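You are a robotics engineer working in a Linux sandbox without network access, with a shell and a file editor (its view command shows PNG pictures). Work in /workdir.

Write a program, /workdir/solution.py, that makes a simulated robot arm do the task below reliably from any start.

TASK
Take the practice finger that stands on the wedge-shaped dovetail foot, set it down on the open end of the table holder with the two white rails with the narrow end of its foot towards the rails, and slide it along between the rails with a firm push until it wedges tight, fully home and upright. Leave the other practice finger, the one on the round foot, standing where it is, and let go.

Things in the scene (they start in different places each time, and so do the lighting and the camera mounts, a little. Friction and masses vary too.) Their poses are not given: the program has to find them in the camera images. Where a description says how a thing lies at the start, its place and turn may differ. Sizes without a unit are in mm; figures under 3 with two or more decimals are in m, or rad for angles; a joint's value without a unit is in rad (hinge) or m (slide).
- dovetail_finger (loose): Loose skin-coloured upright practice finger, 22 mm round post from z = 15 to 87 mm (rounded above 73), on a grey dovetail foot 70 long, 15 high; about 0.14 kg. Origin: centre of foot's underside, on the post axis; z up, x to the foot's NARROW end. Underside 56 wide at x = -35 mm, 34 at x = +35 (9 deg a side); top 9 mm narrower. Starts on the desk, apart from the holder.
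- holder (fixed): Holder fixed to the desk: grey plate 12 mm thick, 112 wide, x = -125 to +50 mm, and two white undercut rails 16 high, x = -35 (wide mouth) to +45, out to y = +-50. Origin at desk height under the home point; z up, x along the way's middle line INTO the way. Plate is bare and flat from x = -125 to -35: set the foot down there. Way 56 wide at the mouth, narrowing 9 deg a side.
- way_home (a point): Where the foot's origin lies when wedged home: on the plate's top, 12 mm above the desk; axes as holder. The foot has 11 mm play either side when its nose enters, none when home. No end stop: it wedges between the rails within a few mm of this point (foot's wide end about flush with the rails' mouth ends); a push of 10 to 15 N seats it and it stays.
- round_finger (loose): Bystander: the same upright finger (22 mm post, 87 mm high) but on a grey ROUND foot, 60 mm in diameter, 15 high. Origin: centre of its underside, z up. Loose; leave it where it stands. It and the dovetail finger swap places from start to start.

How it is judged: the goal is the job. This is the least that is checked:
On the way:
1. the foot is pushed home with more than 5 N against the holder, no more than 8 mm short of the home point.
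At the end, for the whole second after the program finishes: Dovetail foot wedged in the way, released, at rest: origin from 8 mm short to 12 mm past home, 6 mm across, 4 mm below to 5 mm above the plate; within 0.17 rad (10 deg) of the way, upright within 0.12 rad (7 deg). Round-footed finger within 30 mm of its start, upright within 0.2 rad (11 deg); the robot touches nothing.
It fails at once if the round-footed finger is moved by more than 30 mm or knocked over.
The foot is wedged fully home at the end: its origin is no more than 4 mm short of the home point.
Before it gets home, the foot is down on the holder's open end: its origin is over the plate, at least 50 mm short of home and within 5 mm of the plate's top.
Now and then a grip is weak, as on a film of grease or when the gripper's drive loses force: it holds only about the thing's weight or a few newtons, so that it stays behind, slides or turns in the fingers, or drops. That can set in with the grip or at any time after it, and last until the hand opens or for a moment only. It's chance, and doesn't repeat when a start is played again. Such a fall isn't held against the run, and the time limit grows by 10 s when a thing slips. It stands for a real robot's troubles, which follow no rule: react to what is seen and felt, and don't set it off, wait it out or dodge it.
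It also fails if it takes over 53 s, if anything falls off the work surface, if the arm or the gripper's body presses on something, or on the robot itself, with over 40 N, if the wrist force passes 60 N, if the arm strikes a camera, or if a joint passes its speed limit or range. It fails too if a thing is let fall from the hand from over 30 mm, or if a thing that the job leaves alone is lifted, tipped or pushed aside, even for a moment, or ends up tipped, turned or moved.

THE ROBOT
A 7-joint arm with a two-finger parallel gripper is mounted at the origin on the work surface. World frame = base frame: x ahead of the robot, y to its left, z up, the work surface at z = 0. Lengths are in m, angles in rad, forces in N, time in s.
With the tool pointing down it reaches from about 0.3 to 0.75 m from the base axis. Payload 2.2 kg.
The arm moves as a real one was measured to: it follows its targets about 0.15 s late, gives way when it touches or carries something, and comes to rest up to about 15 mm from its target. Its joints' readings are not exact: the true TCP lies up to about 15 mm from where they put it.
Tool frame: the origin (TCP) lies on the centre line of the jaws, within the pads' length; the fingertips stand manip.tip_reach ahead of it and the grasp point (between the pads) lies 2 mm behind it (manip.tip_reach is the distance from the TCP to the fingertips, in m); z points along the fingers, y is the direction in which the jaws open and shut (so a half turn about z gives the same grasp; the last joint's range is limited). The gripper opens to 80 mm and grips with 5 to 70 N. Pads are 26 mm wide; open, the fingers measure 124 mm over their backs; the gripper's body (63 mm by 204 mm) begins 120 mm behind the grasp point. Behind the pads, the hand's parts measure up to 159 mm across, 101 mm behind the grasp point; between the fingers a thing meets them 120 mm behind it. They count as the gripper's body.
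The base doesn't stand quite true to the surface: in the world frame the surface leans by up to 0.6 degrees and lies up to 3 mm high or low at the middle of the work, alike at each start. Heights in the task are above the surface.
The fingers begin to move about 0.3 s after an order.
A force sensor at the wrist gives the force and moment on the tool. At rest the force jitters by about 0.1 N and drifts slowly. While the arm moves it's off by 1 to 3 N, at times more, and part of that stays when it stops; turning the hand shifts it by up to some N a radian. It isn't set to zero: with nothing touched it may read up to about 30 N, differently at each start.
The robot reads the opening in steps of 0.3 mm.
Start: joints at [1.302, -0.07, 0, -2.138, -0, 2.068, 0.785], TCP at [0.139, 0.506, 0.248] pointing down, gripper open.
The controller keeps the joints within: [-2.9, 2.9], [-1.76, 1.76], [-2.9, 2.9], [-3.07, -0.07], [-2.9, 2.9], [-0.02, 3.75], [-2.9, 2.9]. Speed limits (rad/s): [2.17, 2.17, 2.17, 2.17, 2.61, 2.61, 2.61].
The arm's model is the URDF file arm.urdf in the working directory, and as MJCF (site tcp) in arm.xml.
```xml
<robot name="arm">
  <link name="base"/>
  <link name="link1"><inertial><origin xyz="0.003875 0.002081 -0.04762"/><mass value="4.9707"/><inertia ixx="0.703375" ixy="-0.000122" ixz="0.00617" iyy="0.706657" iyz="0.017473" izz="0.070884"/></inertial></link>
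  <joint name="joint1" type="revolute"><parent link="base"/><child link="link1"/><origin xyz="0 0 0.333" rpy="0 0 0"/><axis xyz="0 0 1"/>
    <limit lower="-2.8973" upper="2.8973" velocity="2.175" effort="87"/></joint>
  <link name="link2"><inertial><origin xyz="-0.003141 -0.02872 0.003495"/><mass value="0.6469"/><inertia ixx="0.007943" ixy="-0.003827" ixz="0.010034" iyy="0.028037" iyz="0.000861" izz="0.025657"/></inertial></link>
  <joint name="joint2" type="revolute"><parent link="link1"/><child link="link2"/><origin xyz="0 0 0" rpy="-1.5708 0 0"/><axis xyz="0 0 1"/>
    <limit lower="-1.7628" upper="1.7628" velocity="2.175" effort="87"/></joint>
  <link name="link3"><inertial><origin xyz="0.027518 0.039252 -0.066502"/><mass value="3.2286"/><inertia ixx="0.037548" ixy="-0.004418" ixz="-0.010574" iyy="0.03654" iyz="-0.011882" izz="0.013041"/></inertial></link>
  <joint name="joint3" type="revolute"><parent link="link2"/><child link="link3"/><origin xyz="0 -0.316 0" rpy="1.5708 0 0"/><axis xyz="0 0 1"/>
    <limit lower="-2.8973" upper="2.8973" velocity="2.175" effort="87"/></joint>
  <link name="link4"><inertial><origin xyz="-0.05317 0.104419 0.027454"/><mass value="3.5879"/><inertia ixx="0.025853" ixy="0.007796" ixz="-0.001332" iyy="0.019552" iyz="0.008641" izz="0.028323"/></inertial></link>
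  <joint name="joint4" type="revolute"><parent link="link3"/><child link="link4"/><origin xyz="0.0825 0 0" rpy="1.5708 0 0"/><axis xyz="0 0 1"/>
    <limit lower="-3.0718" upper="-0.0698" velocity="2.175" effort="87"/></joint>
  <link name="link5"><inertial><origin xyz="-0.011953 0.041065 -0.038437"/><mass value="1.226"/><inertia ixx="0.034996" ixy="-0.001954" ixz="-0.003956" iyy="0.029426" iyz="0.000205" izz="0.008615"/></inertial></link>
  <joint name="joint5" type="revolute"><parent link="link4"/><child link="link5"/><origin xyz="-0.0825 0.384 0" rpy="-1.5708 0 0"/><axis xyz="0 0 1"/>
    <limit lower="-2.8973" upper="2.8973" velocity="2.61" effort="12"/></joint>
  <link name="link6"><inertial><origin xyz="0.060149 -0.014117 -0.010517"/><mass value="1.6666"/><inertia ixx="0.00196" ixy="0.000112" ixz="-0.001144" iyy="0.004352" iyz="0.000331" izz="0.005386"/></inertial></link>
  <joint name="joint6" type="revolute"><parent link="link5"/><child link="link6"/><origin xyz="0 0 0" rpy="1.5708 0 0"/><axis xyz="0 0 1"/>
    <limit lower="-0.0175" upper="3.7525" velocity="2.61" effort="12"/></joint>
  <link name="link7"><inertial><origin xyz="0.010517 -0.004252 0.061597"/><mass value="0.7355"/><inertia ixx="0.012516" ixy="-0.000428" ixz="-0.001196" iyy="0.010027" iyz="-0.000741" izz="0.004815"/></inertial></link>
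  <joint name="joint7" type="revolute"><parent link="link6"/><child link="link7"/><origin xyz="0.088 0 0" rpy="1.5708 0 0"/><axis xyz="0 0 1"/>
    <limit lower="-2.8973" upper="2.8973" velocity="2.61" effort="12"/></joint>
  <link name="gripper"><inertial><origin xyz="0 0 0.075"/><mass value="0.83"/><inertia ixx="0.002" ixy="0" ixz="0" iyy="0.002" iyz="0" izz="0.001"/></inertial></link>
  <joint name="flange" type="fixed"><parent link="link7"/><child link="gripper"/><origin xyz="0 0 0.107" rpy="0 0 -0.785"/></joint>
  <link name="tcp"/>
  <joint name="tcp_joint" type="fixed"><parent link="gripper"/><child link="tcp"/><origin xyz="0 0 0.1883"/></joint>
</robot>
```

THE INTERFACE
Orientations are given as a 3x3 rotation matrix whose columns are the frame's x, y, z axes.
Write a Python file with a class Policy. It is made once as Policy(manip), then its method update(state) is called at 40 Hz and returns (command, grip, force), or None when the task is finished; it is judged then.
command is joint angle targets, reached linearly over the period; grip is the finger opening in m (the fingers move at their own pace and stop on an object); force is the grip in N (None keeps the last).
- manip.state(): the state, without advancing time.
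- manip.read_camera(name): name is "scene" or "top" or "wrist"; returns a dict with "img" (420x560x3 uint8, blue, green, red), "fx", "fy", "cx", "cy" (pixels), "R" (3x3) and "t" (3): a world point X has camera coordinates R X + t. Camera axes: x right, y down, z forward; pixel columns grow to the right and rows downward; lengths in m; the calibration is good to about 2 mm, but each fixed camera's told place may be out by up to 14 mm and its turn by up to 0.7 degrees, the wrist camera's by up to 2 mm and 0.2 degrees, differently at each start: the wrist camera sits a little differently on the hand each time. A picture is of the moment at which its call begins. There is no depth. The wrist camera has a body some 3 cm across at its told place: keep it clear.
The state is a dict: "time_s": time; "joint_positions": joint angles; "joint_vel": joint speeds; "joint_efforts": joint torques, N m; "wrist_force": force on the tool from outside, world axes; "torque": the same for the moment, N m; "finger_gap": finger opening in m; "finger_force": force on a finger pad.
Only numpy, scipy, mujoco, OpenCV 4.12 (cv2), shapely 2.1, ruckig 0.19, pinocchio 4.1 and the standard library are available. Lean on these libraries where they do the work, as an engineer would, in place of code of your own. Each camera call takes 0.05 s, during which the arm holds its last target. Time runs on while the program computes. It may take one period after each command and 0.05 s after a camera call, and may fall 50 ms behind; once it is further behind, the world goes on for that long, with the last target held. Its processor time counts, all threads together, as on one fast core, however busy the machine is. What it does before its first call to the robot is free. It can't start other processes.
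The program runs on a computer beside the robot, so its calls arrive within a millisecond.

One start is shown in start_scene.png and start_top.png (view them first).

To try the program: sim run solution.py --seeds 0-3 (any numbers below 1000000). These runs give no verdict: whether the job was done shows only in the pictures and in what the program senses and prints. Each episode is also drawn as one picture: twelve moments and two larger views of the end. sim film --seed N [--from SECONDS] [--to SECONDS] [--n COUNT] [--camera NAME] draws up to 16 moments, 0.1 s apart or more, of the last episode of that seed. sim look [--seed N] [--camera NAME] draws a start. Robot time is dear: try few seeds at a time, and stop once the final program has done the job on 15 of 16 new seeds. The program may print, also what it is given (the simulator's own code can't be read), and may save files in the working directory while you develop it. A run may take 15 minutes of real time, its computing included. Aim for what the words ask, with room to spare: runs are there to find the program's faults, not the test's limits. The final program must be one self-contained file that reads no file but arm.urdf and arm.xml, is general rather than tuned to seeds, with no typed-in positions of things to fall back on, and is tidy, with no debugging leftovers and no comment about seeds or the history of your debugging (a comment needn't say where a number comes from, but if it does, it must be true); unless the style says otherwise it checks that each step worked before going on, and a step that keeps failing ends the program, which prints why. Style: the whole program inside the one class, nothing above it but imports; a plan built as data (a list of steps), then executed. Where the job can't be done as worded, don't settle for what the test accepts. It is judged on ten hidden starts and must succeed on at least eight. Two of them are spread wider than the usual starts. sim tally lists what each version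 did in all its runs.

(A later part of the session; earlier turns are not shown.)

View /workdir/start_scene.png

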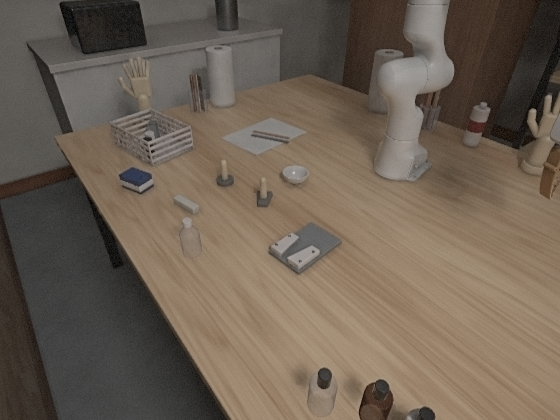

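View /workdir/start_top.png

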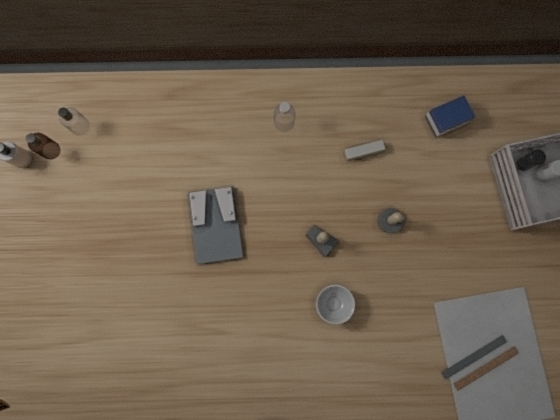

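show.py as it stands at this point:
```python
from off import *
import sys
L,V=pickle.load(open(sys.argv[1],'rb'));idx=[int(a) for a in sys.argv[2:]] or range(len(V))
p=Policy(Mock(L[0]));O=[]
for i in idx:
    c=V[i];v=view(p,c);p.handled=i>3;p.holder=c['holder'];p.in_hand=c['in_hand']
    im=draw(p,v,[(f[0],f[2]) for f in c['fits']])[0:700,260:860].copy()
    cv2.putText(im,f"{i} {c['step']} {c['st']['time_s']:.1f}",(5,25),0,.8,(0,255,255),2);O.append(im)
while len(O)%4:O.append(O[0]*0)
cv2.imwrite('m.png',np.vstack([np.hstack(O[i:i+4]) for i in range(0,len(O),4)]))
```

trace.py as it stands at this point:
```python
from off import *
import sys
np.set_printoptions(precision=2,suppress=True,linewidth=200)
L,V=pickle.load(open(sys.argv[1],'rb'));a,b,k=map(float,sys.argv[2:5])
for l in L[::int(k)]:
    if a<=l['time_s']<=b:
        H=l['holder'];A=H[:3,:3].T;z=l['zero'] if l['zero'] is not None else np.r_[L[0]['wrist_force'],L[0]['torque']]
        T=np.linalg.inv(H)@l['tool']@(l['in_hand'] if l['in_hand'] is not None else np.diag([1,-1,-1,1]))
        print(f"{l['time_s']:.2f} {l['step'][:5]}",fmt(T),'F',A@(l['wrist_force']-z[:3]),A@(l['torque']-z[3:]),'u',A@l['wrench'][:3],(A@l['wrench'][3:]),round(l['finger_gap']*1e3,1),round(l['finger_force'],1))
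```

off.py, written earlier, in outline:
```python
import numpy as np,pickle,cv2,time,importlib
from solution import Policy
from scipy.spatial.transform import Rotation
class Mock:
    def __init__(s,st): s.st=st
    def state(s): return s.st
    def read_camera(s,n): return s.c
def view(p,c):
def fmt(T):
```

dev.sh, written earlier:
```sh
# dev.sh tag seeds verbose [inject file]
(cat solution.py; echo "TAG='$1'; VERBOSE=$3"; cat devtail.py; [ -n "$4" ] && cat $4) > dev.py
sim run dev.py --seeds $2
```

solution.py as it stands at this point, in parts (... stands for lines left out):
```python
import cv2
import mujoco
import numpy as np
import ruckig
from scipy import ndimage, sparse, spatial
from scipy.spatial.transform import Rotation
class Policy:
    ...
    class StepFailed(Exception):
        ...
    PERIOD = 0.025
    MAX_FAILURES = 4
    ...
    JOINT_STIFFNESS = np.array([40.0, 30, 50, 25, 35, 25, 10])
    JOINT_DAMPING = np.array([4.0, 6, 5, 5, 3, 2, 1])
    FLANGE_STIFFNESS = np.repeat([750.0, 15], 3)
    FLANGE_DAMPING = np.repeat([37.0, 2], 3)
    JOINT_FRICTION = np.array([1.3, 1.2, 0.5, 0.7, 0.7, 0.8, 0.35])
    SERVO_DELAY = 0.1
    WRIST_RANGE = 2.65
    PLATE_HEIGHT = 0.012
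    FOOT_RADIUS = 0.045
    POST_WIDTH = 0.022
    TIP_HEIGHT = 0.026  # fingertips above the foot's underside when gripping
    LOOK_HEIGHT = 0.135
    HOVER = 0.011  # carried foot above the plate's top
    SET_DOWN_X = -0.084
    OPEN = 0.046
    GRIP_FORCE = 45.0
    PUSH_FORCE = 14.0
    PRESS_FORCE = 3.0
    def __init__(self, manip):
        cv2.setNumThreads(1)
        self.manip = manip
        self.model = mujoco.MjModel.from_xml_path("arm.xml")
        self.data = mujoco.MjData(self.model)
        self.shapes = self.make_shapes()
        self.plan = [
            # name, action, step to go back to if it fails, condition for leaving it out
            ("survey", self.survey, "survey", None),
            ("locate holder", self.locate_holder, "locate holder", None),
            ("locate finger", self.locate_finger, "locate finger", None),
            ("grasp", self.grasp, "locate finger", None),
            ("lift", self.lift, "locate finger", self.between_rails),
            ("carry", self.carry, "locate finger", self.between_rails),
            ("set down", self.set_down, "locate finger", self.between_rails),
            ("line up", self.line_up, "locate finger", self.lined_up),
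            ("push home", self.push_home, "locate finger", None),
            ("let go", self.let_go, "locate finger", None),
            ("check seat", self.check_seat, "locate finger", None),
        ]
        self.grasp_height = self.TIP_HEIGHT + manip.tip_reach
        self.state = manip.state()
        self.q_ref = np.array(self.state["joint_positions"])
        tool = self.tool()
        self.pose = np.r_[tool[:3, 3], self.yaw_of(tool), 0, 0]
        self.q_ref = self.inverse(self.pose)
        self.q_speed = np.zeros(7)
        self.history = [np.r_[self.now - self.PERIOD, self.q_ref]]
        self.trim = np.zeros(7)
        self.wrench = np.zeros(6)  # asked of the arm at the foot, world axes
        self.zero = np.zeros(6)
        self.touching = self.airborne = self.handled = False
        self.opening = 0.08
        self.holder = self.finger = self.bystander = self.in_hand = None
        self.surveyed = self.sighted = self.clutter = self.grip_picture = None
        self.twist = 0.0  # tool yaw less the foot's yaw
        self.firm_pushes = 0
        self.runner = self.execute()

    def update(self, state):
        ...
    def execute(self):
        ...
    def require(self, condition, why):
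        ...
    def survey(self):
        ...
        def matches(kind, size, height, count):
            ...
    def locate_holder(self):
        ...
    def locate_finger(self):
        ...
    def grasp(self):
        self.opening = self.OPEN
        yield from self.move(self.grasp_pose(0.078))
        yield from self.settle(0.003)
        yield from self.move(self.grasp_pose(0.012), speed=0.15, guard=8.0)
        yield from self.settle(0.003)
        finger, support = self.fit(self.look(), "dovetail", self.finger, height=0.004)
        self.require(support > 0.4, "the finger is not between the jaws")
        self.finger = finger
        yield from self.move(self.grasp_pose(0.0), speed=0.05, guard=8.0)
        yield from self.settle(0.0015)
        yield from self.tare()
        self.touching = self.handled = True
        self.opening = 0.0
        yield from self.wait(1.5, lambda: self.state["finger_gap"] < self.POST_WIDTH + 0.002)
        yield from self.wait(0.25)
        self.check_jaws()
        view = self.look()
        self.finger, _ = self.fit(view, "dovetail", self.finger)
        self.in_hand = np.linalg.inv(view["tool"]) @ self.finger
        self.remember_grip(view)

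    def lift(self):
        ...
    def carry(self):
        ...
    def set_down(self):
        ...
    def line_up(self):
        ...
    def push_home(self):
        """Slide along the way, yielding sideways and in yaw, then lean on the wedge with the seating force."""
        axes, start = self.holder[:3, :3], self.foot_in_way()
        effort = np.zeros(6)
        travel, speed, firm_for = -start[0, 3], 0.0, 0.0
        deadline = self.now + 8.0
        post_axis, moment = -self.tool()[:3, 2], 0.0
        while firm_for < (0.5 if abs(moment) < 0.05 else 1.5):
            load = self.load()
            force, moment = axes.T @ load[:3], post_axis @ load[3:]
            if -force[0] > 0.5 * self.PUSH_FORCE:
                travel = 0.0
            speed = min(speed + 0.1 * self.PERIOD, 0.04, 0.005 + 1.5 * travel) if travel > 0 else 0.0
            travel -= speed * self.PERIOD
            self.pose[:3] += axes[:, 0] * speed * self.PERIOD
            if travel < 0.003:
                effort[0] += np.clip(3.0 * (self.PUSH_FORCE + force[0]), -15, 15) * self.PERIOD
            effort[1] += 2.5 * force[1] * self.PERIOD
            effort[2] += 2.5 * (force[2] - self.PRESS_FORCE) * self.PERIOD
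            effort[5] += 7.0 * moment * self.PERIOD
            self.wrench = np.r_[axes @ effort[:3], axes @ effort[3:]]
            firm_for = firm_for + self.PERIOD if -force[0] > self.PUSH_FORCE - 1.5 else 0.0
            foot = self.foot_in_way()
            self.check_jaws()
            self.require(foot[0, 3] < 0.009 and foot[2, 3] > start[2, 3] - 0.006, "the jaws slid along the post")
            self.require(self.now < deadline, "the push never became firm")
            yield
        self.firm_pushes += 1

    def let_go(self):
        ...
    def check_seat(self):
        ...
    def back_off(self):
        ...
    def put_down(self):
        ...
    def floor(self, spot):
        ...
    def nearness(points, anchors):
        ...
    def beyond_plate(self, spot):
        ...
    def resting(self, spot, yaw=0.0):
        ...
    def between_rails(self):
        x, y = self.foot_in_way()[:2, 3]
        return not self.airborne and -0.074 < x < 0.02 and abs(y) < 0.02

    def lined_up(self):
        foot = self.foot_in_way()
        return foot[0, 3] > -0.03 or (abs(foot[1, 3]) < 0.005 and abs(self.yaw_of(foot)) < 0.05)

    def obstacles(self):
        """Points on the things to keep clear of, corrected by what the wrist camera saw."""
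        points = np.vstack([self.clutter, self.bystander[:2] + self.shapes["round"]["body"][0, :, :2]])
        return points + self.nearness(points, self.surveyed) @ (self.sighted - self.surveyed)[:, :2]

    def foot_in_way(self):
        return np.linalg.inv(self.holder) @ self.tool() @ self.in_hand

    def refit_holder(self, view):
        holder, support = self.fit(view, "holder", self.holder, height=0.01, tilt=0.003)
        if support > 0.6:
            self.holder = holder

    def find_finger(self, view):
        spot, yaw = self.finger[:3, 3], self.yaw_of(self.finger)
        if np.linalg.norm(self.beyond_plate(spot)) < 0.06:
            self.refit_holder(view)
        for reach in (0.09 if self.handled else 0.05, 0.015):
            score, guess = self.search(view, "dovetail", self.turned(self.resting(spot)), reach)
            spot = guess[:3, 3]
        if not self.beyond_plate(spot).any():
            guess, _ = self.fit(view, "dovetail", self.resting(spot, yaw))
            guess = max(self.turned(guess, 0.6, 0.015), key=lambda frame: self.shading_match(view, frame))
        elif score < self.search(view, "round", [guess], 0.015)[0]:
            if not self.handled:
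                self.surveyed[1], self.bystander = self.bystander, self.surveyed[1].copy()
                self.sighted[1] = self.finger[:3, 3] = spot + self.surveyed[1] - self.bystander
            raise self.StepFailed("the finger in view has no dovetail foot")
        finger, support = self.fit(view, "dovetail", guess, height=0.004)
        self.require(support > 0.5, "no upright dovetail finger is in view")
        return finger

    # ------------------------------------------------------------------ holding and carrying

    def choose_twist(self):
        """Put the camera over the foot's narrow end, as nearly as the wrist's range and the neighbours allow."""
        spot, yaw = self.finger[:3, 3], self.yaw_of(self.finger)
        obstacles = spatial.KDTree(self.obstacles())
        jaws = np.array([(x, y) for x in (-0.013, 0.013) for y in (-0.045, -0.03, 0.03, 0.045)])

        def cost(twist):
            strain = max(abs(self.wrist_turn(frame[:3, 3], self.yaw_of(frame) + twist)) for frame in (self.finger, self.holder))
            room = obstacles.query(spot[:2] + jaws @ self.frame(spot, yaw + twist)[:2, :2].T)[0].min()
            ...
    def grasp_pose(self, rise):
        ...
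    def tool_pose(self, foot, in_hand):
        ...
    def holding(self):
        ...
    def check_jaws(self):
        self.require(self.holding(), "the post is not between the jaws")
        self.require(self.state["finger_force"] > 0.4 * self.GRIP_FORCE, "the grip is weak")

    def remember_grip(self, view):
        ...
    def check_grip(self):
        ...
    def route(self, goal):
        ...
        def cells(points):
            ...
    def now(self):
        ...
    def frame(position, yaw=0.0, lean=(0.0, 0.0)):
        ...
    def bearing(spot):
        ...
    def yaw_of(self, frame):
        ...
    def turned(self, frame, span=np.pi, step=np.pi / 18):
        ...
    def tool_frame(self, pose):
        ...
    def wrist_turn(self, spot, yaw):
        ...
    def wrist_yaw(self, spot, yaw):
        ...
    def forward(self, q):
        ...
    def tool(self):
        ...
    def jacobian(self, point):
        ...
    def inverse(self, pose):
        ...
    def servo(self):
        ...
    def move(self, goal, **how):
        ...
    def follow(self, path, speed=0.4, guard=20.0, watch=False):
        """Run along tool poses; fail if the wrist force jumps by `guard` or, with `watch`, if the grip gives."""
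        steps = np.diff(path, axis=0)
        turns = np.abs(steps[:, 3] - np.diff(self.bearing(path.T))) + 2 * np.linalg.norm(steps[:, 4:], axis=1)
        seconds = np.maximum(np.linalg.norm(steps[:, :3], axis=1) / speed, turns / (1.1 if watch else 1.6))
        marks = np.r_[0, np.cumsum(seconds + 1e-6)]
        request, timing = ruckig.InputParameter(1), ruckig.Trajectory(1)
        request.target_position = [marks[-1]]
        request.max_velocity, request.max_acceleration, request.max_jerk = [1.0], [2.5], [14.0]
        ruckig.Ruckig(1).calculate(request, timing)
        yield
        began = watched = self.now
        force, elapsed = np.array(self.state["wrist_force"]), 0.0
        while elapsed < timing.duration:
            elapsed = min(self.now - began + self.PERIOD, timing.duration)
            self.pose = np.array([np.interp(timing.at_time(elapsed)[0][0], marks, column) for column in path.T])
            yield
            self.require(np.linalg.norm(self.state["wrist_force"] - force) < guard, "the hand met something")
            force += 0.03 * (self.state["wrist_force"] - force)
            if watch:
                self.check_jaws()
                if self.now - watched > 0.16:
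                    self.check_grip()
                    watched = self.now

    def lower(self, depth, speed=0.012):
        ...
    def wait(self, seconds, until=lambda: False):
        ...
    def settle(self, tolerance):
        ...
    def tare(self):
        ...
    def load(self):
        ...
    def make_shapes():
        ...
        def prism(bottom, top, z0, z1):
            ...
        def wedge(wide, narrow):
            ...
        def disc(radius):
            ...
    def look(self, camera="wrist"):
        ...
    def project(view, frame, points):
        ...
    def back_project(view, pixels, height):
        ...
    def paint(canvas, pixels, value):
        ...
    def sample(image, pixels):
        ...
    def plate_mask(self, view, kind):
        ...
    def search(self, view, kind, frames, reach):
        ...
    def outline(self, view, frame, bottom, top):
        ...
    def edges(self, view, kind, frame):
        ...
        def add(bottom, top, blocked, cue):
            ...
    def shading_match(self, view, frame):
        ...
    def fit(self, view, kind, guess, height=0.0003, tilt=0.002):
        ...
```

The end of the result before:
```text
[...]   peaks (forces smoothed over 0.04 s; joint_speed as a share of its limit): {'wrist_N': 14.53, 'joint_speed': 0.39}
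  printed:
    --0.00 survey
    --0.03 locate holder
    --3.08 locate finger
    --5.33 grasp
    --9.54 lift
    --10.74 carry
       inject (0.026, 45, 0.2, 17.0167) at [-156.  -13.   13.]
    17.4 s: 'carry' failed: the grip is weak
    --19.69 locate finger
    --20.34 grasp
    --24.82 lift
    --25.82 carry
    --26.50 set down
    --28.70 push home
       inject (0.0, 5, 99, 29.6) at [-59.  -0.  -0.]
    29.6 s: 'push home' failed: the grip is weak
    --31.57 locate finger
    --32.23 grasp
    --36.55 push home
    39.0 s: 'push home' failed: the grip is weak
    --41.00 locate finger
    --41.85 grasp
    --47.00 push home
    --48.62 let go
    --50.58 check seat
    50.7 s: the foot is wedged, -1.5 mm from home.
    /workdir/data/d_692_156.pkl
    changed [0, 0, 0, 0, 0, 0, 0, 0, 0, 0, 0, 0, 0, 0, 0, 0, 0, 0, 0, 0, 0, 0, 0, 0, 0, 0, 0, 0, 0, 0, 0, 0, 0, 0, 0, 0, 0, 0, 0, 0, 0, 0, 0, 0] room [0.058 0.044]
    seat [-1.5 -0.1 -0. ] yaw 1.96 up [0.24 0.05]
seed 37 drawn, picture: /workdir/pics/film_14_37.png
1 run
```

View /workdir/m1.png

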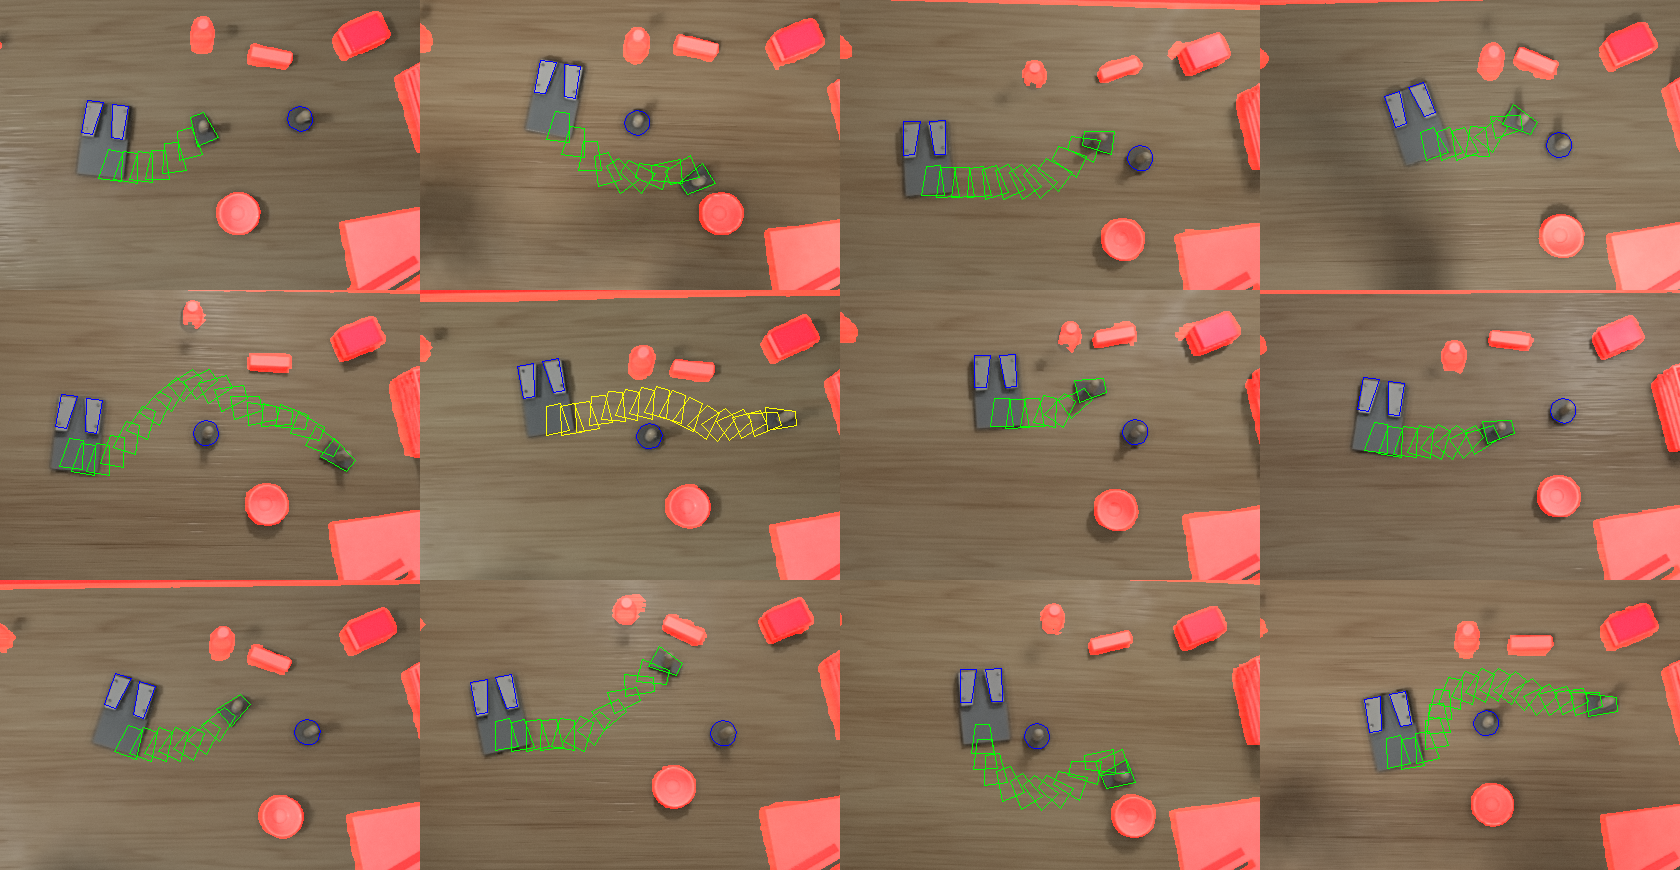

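```bash
cd /workdir; python show.py data/d_617_72.pkl 4 5 24 25 26 27; cp m.png m1.png; python trace.py data/d_617_72.pkl 15.4 17.8 4 | cut -c1-100,150-; python trace.py data/d_670_112.pkl 23 26 4| cut -c1-100,150-; python trace.py data/d_692_156.pkl 38 40 3; sim film --seed 42 --from 14 --to 19 --n 12 --camera scene
```

View /workdir/m1.png

View /workdir/pics/film_14_37.png

```text
15.48 carry [-147.74    9.47   13.5 ] yaw -0.19 up [0.02, -0.1] F [-1.72 -0.07 -1.89] [-0.18  0.16 -
15.63 carry [-124.91    7.2    11.92] yaw -0.37 up [0.02, -0.09] F [ 1.34 -0.3  -1.1 ] [-0.15 -0.22 
15.78 carry [-103.96    1.34   10.64] yaw -0.04 up [0.02, -0.07] F [ 0.89 -1.27 -2.98] [-0.24 -0.34 
15.88 carry [-94.54  -0.46  10.74] yaw 0.03 up [-0.04, -0.06] F [ 3.46 -1.42 -2.24] [-0.48 -0.89 -1.
15.98 carry [-93.06   0.62  11.69] yaw 0.14 up [-0.18, -0.07] F [ 0.1  -0.64  0.3 ] [-0.33 -0.18 -1.
16.08 carry [-93.71   1.7   11.26] yaw 0.26 up [-0.12, -0.07] F [ 0.58 -0.82  0.56] [-0.29 -0.2  -1.
16.18 carry [-94.24   2.09  10.94] yaw 0.30 up [-0.07, -0.08] F [ 0.22  0.47 -0.31] [ 0.05 -0.07 -0.
16.28 carry [-95.04   2.13  10.13] yaw 0.30 up [-0.03, -0.08] F [ 0.31 -0.18 -0.54] [ 0.06 -0.01  0.
16.38 carry [-95.64   2.18   9.38] yaw 0.30 up [-0.05, -0.08] F [ 0.72  0.18 -0.24] [ 0.05 -0.03 -0.
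16.48 carry [-96.17   2.21   8.41] yaw 0.30 up [-0.09, -0.08] F [0.05 0.18 0.02] [ 0.04 -0.04 -0.01]
16.58 carry [-96.63   2.26   6.6 ] yaw 0.30 up [-0.11, -0.08] F [ 0.34 -0.39 -0.7 ] [-0.01 -0.01 -0.
16.68 carry [-96.87   2.32   4.06] yaw 0.30 up [-0.1, -0.09] F [-0.16 -0.03 -0.34] [-0.02 -0.07 -0. 
16.78 carry [-97.36   2.37   3.56] yaw 0.31 up [-0.05, -0.09] F [-0.2   0.15 -0.56] [ 0.06  0.01 -0.
16.88 carry [-97.36   2.34   3.56] yaw 0.30 up [-0.05, -0.09] F [-0.02  0.54 -0.67] [ 0.09 -0.   -0.
16.98 carry [-97.37   2.35   3.55] yaw 0.30 up [-0.05, -0.09] F [-0.14  0.62 -0.36] [ 0.1  -0.   -0.
17.08 carry [-97.37   2.36   3.55] yaw 0.30 up [-0.05, -0.09] F [ 0.03  0.43 -0.58] [ 0.08 -0.02 -0.
17.18 carry [-97.4    2.36   3.54] yaw 0.30 up [-0.04, -0.09] F [-0.35  0.7  -0.78] [ 0.12  0.08 -0.
17.28 carry [-97.39   2.36   3.55] yaw 0.31 up [-0.04, -0.09] F [-0.41  0.63 -0.87] [ 0.13  0.09 -0.
17.38 carry [-96.04   2.52  46.71] yaw 36.54 up [-0.23, -0.19] F [-0.33  0.83 -0.75] [ 0.13  0.1  -0
17.48 carry [-97.14   2.56  45.99] yaw 36.54 up [-0.12, -0.19] F [-0.19  0.44 -0.29] [ 0.14  0.09 -0
17.58 carry [-97.87   2.61  45.58] yaw 36.54 up [-0.06, -0.19] F [ 0.07  0.55 -0.84] [ 0.12  0.05 -0
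17.68 carry [-97.16   2.51  48.7 ] yaw 36.54 up [-0.18, -0.19] F [ 0.03  0.28 -2.55] [0.13 0.13 0.02
17.78 carry [-95.55   2.28  59.61] yaw 36.52 up [-0.29, -0.17] F [-1.54  0.45 -1.7 ] [ 0.12  0.11 -0
23.07 lift [-120.91  -51.09    0.08] yaw -10.66 up [0.03, 0.04] F [-0.1   0.02  0.47] [-0.02  0.06 -
23.22 lift [-120.91  -51.1     0.08] yaw -10.66 up [0.03, 0.04] F [-0.04 -0.02  0.53] [-0.01  0.04 -
23.32 lift [-120.87  -51.05    0.1 ] yaw -10.65 up [0.02, 0.04] F [-0.15  0.02  0.11] [-0.03  0.07  
23.42 lift [-120.64  -50.9     0.27] yaw -10.65 up [0.0, 0.03] F [-0.59 -0.15 -1.49] [-0.01  0.04 -0
23.52 lift [-118.84  -50.17    1.47] yaw -10.63 up [-0.18, -0.02] F [ 0.3   0.64 -1.65] [-0.03  0.05
23.62 lift [-115.88  -49.22    3.97] yaw -10.62 up [-0.46, -0.1] F [-0.01  0.77 -1.5 ] [ 0.01 -0.04 
23.72 lift [-115.29  -49.37    7.53] yaw -10.64 up [-0.43, -0.06] F [ 0.21  0.76 -1.7 ] [ 0.01 -0.04
23.82 lift [-116.88  -50.21   10.64] yaw -10.66 up [-0.17, 0.04] F [ 0.23 -0.15 -1.13] [-0.03  0.02 
23.92 lift [-117.57  -50.46   11.63] yaw -10.66 up [-0.09, 0.07] F [-0.06  0.07 -0.87] [ 0.01 -0.05 
24.02 lift [-119.06  -50.92   10.65] yaw -10.66 up [0.05, 0.11] F [ 0.6   0.09 -1.77] [-0.01 -0.    
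24.17 carry [-120.29  -51.29    9.85] yaw -10.66 up [0.17, 0.15] F [ 0.28  0.01 -1.03] [ 0.01 -0.04 
24.27 carry [-120.05  -51.16   10.28] yaw -10.65 up [0.13, 0.13] F [-0.17 -0.03 -1.2 ] [-0.02 -0.01 
24.37 carry [-119.62  -50.63   11.29] yaw -10.61 up [0.03, 0.11] F [ 0.21  0.2  -1.1 ] [ 0.01 -0.   
24.47 carry [-118.72  -50.42   13.08] yaw -10.62 up [-0.15, 0.05] F [ 0.03  0.39 -0.9 ] [0.02 0.01 0
24.57 carry [-118.87  -50.46   14.01] yaw -10.62 up [-0.21, 0.03] F [ 0.13 -0.11  0.2 ] [ 0.   -0.01
24.67 carry [-119.82  -50.75   13.62] yaw -10.62 up [-0.14, 0.06] F [0.67 0.51 3.11] [ 0.07 -0.22 -0
24.77 carry [-120.72  -51.03   13.12] yaw -10.62 up [-0.06, 0.08] F [-0.1  -0.28 -1.22] [ 0.05  0.04
24.87 carry [-120.9   -51.09   13.18] yaw -10.62 up [-0.05, 0.08] F [0.11 0.11 1.07] [ 0.   -0.05 -0
24.97 carry [-120.88  -51.08   13.19] yaw -10.62 up [-0.05, 0.08] F [0.08 0.12 1.19] [ 0.02 -0.07 -0
25.07 carry [-120.97  -51.12   13.13] yaw -10.62 up [-0.05, 0.09] F [-0.    0.07  0.76] [-0.01 -0.01
25.17 carry [-121.13  -51.2    13.03] yaw -10.62 up [-0.03, 0.09] F [0.02 0.19 0.73] [0.   0.01 0.  
25.27 carry [-121.13  -51.62   55.93] yaw -10.66 up [-0.07, 0.11] F [-0.1   0.32  0.85] [-0.02  0.01
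25.37 carry [-121.24  -51.64   55.88] yaw -10.66 up [-0.06, 0.11] F [0.23 0.33 0.77] [-0.   -0.04  0
25.47 carry [-121.95  -51.89   56.99] yaw -10.68 up [0.07, 0.15] F [ 0.19 -0.04 -0.26] [-0.02  0.01 
25.57 carry [-122.    -51.71   62.79] yaw -10.84 up [0.09, 0.05] F [-0.31  0.55 -1.43] [-0.03  0.02 
25.67 carry [-120.91  -50.75   74.85] yaw -10.95 up [0.01, -0.1] F [-0.93  0.11 -1.06] [-0.04  0.03 
25.77 carry [-119.96  -49.75   91.31] yaw -10.84 up [-0.03, -0.16] F [0.82 1.16 0.03] [ 0.01 -0.03  
25.87 carry [-120.11  -49.71  107.87] yaw -10.71 up [0.02, -0.12] F [1.42 1.75 2.36] [-0.02 -0.    0
25.97 carry [-120.95  -50.53  121.02] yaw -10.70 up [0.13, -0.06] F [-0.46 -0.23  1.03] [-0.03  0.02
38.05 push  [-13.04   3.3   -0.75] yaw 0.36 up [-0.09, 0.22] F [-1.53 -1.28  2.89] [-0.26  0.52 -0.  ] u [ 0.   -0.16 -2.29] [-0.    0.    0.07] 17.9 45.0
38.12 push  [-11.6    3.04  -0.8 ] yaw 0.34 up [-0.07, 0.24] F [-1.61 -0.6   2.96] [-0.26  0.52 -0.03] u [ 0.   -0.3  -2.26] [-0.    0.    0.05] 17.9 45.0
38.20 push  [-10.21   2.82  -0.82] yaw 0.32 up [-0.06, 0.26] F [-1.54 -0.08  3.05] [-0.24  0.48 -0.01] u [ 0.   -0.38 -2.27] [-0.    0.    0.04] 17.9 45.0
38.27 push  [-8.94  2.57 -0.84] yaw 0.30 up [-0.06, 0.28] F [-1.79 -0.12  2.48] [-0.26  0.5  -0.01] u [ 0.   -0.4  -2.38] [-0.    0.    0.04] 17.9 45.0
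38.35 push  [-7.83  2.35 -0.86] yaw 0.28 up [-0.06, 0.29] F [-1.37 -1.    3.01] [-0.27  0.51 -0.  ] u [ 0.   -0.52 -2.39] [-0.    0.    0.03] 17.9 45.0
38.42 push  [-6.89  2.2  -0.88] yaw 0.27 up [-0.05, 0.31] F [-1.42 -1.11  2.74] [-0.28  0.51 -0.03] u [ 0.   -0.7  -2.41] [-0.    0.    0.02] 17.9 45.0
38.50 push  [-6.01  2.03 -0.9 ] yaw 0.25 up [-0.05, 0.32] F [-1.87 -0.9   2.87] [-0.27  0.5  -0.  ] u [ 0.38 -0.9  -2.44] [-0.    0.    0.01] 17.9 45.0
38.58 push  [-5.17  1.86 -0.93] yaw 0.24 up [-0.06, 0.33] F [-1.58 -1.33  2.89] [-0.2   0.48 -0.01] u [ 1.5  -1.14 -2.46] [-0.  0.  0.] 17.9 45.0
38.65 push  [-3.91  1.64 -0.89] yaw 0.22 up [-0.13, 0.34] F [-1.17 -0.96  2.08] [-0.2   0.45 -0.01] u [ 2.63 -1.32 -2.61] [ 0.   -0.   -0.01] 17.9 45.0
38.73 push  [-2.46  1.56 -0.91] yaw 0.21 up [-0.22, 0.34] F [-4.58 -0.5   5.  ] [-0.04  1.56 -0.05] u [ 3.75 -1.41 -2.58] [ 0.   -0.   -0.03] 17.9 45.0
38.80 push  [-2.39  1.52 -0.84] yaw 0.20 up [-0.15, 0.35] F [-5.37 -0.27  3.37] [-0.02  1.66 -0.03] u [ 4.88 -1.48 -2.5 ] [ 0.   -0.   -0.05] 17.9 45.0
38.88 push  [-2.27  1.48 -0.8 ] yaw 0.20 up [-0.13, 0.35] F [-6.94 -0.17  3.1 ] [ 0.02  2.09 -0.04] u [ 6.   -1.52 -2.47] [ 0.   -0.   -0.08] 17.9 45.0
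38.95 push  [-2.17  1.47 -0.74] yaw 0.20 up [-0.13, 0.36] F [-8.39  0.08  3.08] [ 0.03  2.47 -0.02] u [ 7.13 -1.54 -2.45] [ 0.   -0.   -0.09] 17.9 45.0
39.02 push  [-1.08  1.48 -0.53] yaw 0.19 up [-0.3, 0.35] F [-2.55  0.04 -0.93] [ 0.02  0.76 -0.01] u [ 8.25 -1.54 -2.95] [ 0.  -0.  -0.1] 19.4 19.2
39.10 push  [ 0.92  1.44 -0.1 ] yaw 0.19 up [-0.6, 0.33] F [-6.57  0.09  1.24] [ 0.03  1.97 -0.01] u [ 7.06 -1.28 -2.62] [ 0.   -0.   -0.08] 17.9 45.0
39.17 push  [ 0.91  1.43 -0.11] yaw 0.19 up [-0.6, 0.34] F [-6.49  0.43  1.14] [ 0.14  1.98 -0.  ] u [ 4.7  -0.85 -1.75] [ 0.   -0.   -0.05] 17.9 45.0
39.25 push  [ 0.92  1.43 -0.1 ] yaw 0.18 up [-0.6, 0.33] F [-6.63  0.42  1.29] [0.11 1.98 0.01] u [ 2.35 -0.43 -0.87] [ 0.   -0.   -0.03] 17.9 45.0
39.33 push  [ 0.8   1.48 -0.2 ] yaw 0.19 up [-0.59, 0.33] F [-5.74 -0.24  2.38] [-0.06  1.76 -0.03] u [0. 0. 0.] [0. 0. 0.] 17.9 45.0
39.40 push  [ 0.64  1.54 -0.26] yaw 0.20 up [-0.57, 0.34] F [-3.92 -0.78  2.22] [-0.2   1.2  -0.02] u [0. 0. 0.] [0. 0. 0.] 17.9 45.0
39.48 push  [ 0.58  1.54 -0.28] yaw 0.20 up [-0.56, 0.34] F [-3.1  -0.96  2.04] [-0.26  0.97 -0.02] u [0. 0. 0.] [0. 0. 0.] 17.9 45.0
39.55 push  [ 0.58  1.55 -0.28] yaw 0.20 up [-0.56, 0.34] F [-3.17 -0.95  2.23] [-0.27  0.96 -0.01] u [0. 0. 0.] [0. 0. 0.] 17.9 45.0
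39.62 push  [ 0.61  1.54 -0.24] yaw 0.20 up [-0.56, 0.34] F [-3.25 -0.93  2.16] [-0.25  0.97  0.  ] u [0. 0. 0.] [0. 0. 0.] 17.9 45.0
39.70 push  [ 0.59  1.59 -0.27] yaw 0.20 up [-0.56, 0.34] F [-1.95 -0.45  0.77] [-0.22  0.64  0.02] u [0. 0. 0.] [0. 0. 0.] 20.3 6.5
39.77 push  [ 0.57  1.87 -0.25] yaw 0.22 up [-0.56, 0.34] F [ 0.94  0.32 -0.03] [-0.03 -0.09 -0.01] u [0. 0. 0.] [0. 0. 0.] 26.4 0.0
39.85 push  [ 0.55  2.49 -0.24] yaw 0.27 up [-0.56, 0.33] F [0.18 0.18 0.21] [ 0.01 -0.   -0.02] u [0. 0. 0.] [0. 0. 0.] 33.6 0.0
39.92 push  [-0.75  2.34 42.56] yaw 0.32 up [-0.33, 0.31] F [ 0.02  0.3  -0.07] [0.02 0.02 0.  ] u [0. 0. 0.] [0. 0. 0.] 41.2 0.0
40.00 push  [-0.77  2.5  42.55] yaw 0.33 up [-0.33, 0.31] F [ 0.28  0.08 -0.25] [ 0.02  0.01 -0.  ] u [0. 0. 0.] [0. 0. 0.] 45.1 0.0
picture: /workdir/pics/part_0_42.png
```

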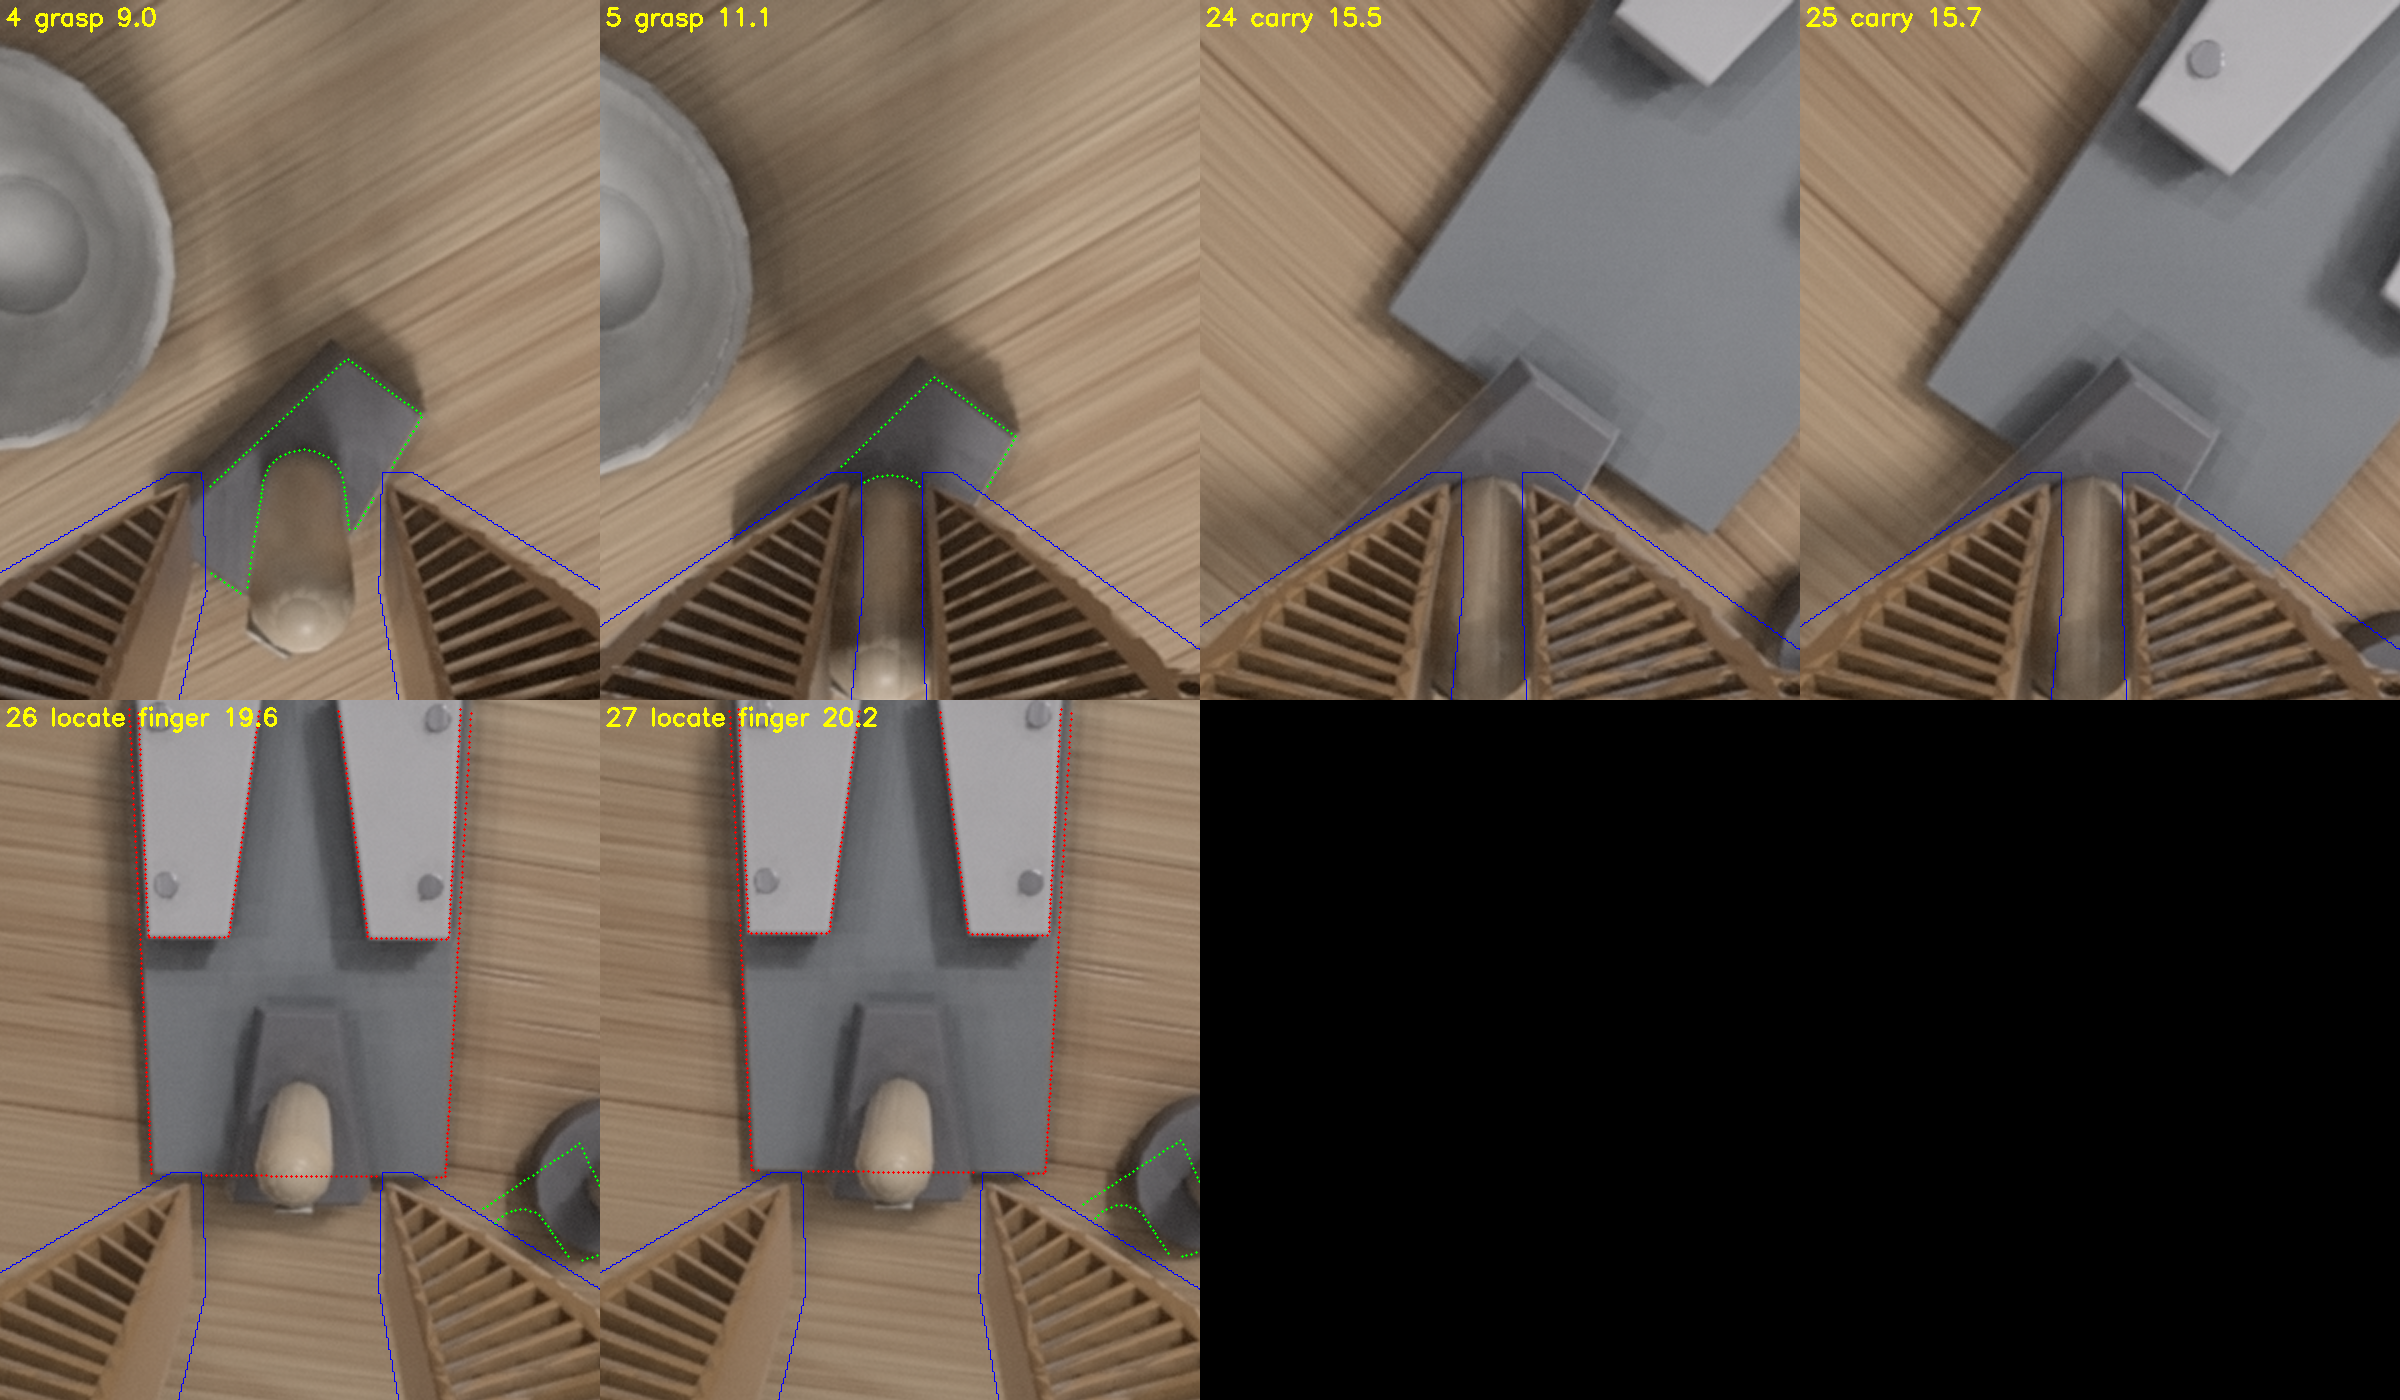

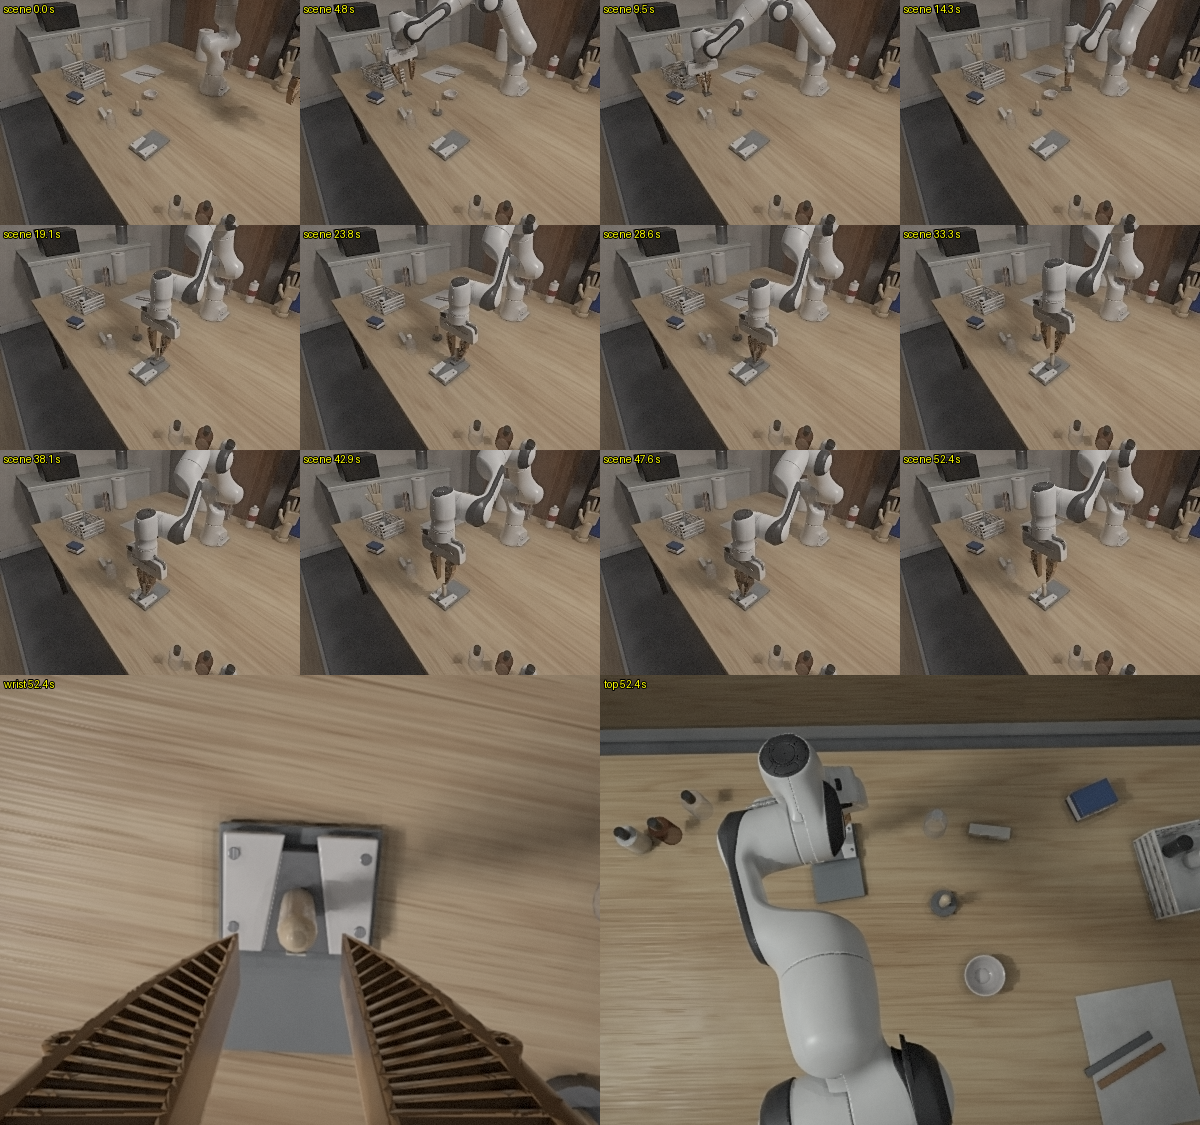

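```bash
cd /workdir; python - <<'E'
s=open('solution.py').read()
def rep(a,b):
    global s
    assert s.count(a)>=1,a
    s=s.replace(a,b)
def block(a,b,new):
    global s
    i=s.index(a);j=s.index(b,i);s=s[:i]+new+s[j:]
block("    def find_finger(self","    # ------------------------------------------------------------------ holding",'''    def find_finger(self, view):
        """Frame of the dovetail finger, sought close to where it was last known and then further out."""
        last, yaw = self.finger[:3, 3], self.yaw_of(self.finger)
        if np.linalg.norm(self.beyond_plate(last)) < 0.06:
            self.refit_holder(view)
        if self.handled:
            bystander = self.frame([*self.corrected(self.bystander[None, :2])[0], self.floor(self.bystander)])
            self.paint(view["hidden"], self.project(view, bystander, np.vstack(self.shapes["round"]["body"])), 1)
        for reach in (0.025, 0.1 if self.handled else 0.05):
            _, guess = self.search(view, "dovetail", self.turned(self.resting(last)), reach)
            score, guess = self.search(view, "dovetail", self.turned(self.resting(guess[:3, 3])), 0.012)
            spot = guess[:3, 3]
            if not self.beyond_plate(spot).any():
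                guess, _ = self.fit(view, "dovetail", self.resting(spot, yaw))
                guess = max(self.turned(guess, 0.6, 0.015), key=lambda frame: self.shading_match(view, frame))
            elif not self.handled and self.search(view, "round", [guess], 0.012)[0] > max(score, 0.3):
                self.surveyed[1], self.bystander = self.bystander, self.surveyed[1].copy()
                self.sighted[1] = self.finger[:3, 3] = spot + self.surveyed[1] - self.bystander
                raise self.StepFailed("this is the round-footed finger")
            finger, support = self.fit(view, "dovetail", guess, height=0.004)
            if support > 0.7:
                return finger
        raise self.StepFailed("no standing dovetail finger is in view")

''')
block("    def obstacles(self):","    def foot_in_way",'''    def corrected(self, points):
        """Places from the top view, shifted to agree with what the wrist camera saw."""
        return points + self.nearness(points, self.surveyed) @ (self.sighted - self.surveyed)[:, :2]

    def obstacles(self):
        return self.corrected(np.vstack([self.clutter, self.bystander[:2] + self.shapes["round"]["body"][0, :, :2]]))

''')
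rep('''            self.check_jaws()
            self.require(foot[0, 3] < 0.009''','''            self.require(self.holding(), "the post is not between the jaws")
            self.require(foot[0, 3] < 0.007''')
rep('''        request.max_velocity, request.max_acceleration, request.max_jerk = [1.0], [2.5], [14.0]
''','''        briskness = np.clip(0.45 / speed, 2.5, 6.0)
        request.max_velocity, request.max_acceleration, request.max_jerk = [1.0], [briskness], [2.5 * briskness ** 2]
''')
open('solution.py','w').write(s)
E
cat > t10.py <<'E'
from off import *
import glob
for f in sorted(glob.glob('data/d_*')):
    L,V=pickle.load(open(f,'rb'));p=Policy(Mock(L[0]));p.manip.c=V[0];list(p.survey())
    P=np.array([l['tool'][:3,3] for l in L if l['step']=='carry']);print(f,'zmax',P[:120,2].max()*1e3,'rmin',np.hypot(*P[:,:2].T).min()*1e3)
    p.sighted=p.surveyed+V[2]['holder'][:3,3]-p.surveyed[0];p.sighted[1]=V[2]['fits'][-1][2][:3,3]
    for i,c in enumerate(V):
        if c['step'] in('locate finger','check seat'):
            v=view(p,c);p.handled=i>4;p.holder=c['holder'];p.finger=p.frame(v['tool'][:3,3]*[1,1,0],p.yaw_of(v['tool']));t=time.time()
            try: T=p.find_finger(v);print(i,fmt(np.linalg.inv(p.holder)@T),round(time.time()-t,2),np.round([p.search(v,k,[T],.01)[0] for k in('dovetail','round')],2).tolist())
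            except Exception as e: print(i,e)
E
python t10.py
(cat inj_head.py; echo "def EVENTS(s): return [(edge(.075),LOOSE)]") > i1.py
(cat inj_head.py; echo "def EVENTS(s): return [(edge(.06),LOOSE)]") > i2.py
bash dev.sh e 42 1 i1.py; bash dev.sh e 27 1 i2.py
```

```text
data/d_617_72.pkl zmax 72.99144384233466 rmin 380.37491303596835
2 [-251.6 -298.2  -11.3] yaw 105.84 up [0.48, 0.39] 0.17 [0.61, 0.04]
3 [-250.1 -298.7   -9.6] yaw 105.62 up [0.64, 0.45] 0.19 [0.6, -0.01]
26 [-95.8  -0.2  -0. ] yaw -1.30 up [0.01, 0.04] 0.18 [0.07, -0.04]
27 [-95.8  -0.2  -0. ] yaw -1.29 up [0.02, 0.03] 0.18 [0.07, -0.05]
28 [-95.8  -0.2  -0. ] yaw -1.30 up [0.02, 0.04] 0.19 [0.07, -0.05]
29 [-95.8  -0.3  -0. ] yaw -1.38 up [0.02, 0.04] 0.22 [0.07, -0.04]
data/d_670_112.pkl zmax 70.12835833339857 rmin 458.88073429336833
2 [-178.2 -363.9  -11.5] yaw 136.46 up [0.57, 0.82] 0.15 [0.73, 0.16]
25 [-119.   -53.6   -0. ] yaw -10.86 up [0.03, 0.04] 0.23 [0.25, -0.16]
29 [-116.3  -54.     0. ] yaw -11.28 up [0.04, 0.05] 0.2 [0.25, -0.15]
40 [-1.5  0.  -0. ] yaw 0.46 up [0.01, 0.01] 0.22 [0.1, 0.08]
data/d_692_156.pkl zmax 76.24515303913084 rmin 296.80648392748867
2 [-193.6 -549.3  -14.8] yaw -99.91 up [1.27, 0.71] 0.17 [0.62, 0.03]
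43 [-96.6  -7.9  -0. ] yaw 0.19 up [0.02, -0.01] 0.19 [0.33, 0.17]
52 [-53.4   1.1  -0. ] yaw 1.09 up [-0.01, 0.0] 0.22 [0.31, 0.31]
55 [-1.4 -0.  -0. ] yaw 3.46 up [0.01, 0.01] 0.18 [0.23, 0.2]
58 [-1.3 -0.  -0. ] yaw 1.82 up [0.01, 0.0] 0.22 [0.22, 0.2]
seed 42: ran (35.68 s, 1.38 s of it while the program computed)
  peaks (forces smoothed over 0.04 s; joint_speed as a share of its limit): {'wrist_N': 14.08, 'joint_speed': 0.63}
  printed:
    --0.00 survey
    --0.03 locate holder
    --3.19 locate finger
    --7.02 grasp
    --11.03 lift
    --11.88 carry
       inject (0.0228, 45, 99, 14.65) at [-199.  -13.   14.]
    15.0 s: 'carry' failed: the grip is weak
    --18.75 locate finger
    --19.93 grasp
    --23.97 lift
    --24.79 carry
    --25.92 set down
    --27.79 push home
    --32.14 let go
    --34.04 check seat
    34.2 s: the foot is wedged, -1.6 mm from home.
    /workdir/data/e_617_72.pkl
    changed [0, 0, 0, 0, 0, 0, 0, 0, 0, 0, 0, 0, 0, 0, 0, 0, 0, 0, 0, 0, 0, 0, 0, 0, 0, 0, 0] room [0.068 0.04 ]
    seat [-1.6 -0.2 -0. ] yaw -0.85 up [0.19 0.67]
seed 42 drawn, picture: /workdir/pics/film_15_42.png
1 run
seed 27: ran (37.33 s, 1.11 s of it while the program computed)
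  peaks (forces smoothed over 0.04 s; joint_speed as a share of its limit): {'wrist_N': 13.95, 'joint_speed': 0.63}
  printed:
    --0.00 survey
    --0.03 locate holder
    --2.90 locate finger
    --6.05 grasp
    --10.55 lift
    --11.40 carry
       inject (0.0228, 45, 99, 14.725) at [-119. -116.   13.]
    15.1 s: 'carry' failed: the grip is weak
    --18.93 locate finger
    --19.52 grasp
    --24.37 lift
    --25.19 carry
    --26.67 set down
    --29.44 push home
    --33.72 let go
    --35.62 check seat
    35.8 s: the foot is wedged, -2.2 mm from home.
    /workdir/data/e_603_96.pkl
    changed [0, 0, 0, 0, 0, 0, 0, 0, 0, 0, 0, 0, 0, 0, 0, 0, 0, 0, 0, 0, 0, 0, 0, 0, 0, 0, 0, 0, 0, 0, 0, 0] room [0.052 0.044]
    seat [-2.2 -0.1 -0.1] yaw -0.54 up [0.06 0.28]
seed 27 drawn, picture: /workdir/pics/film_16_27.png
1 run
```

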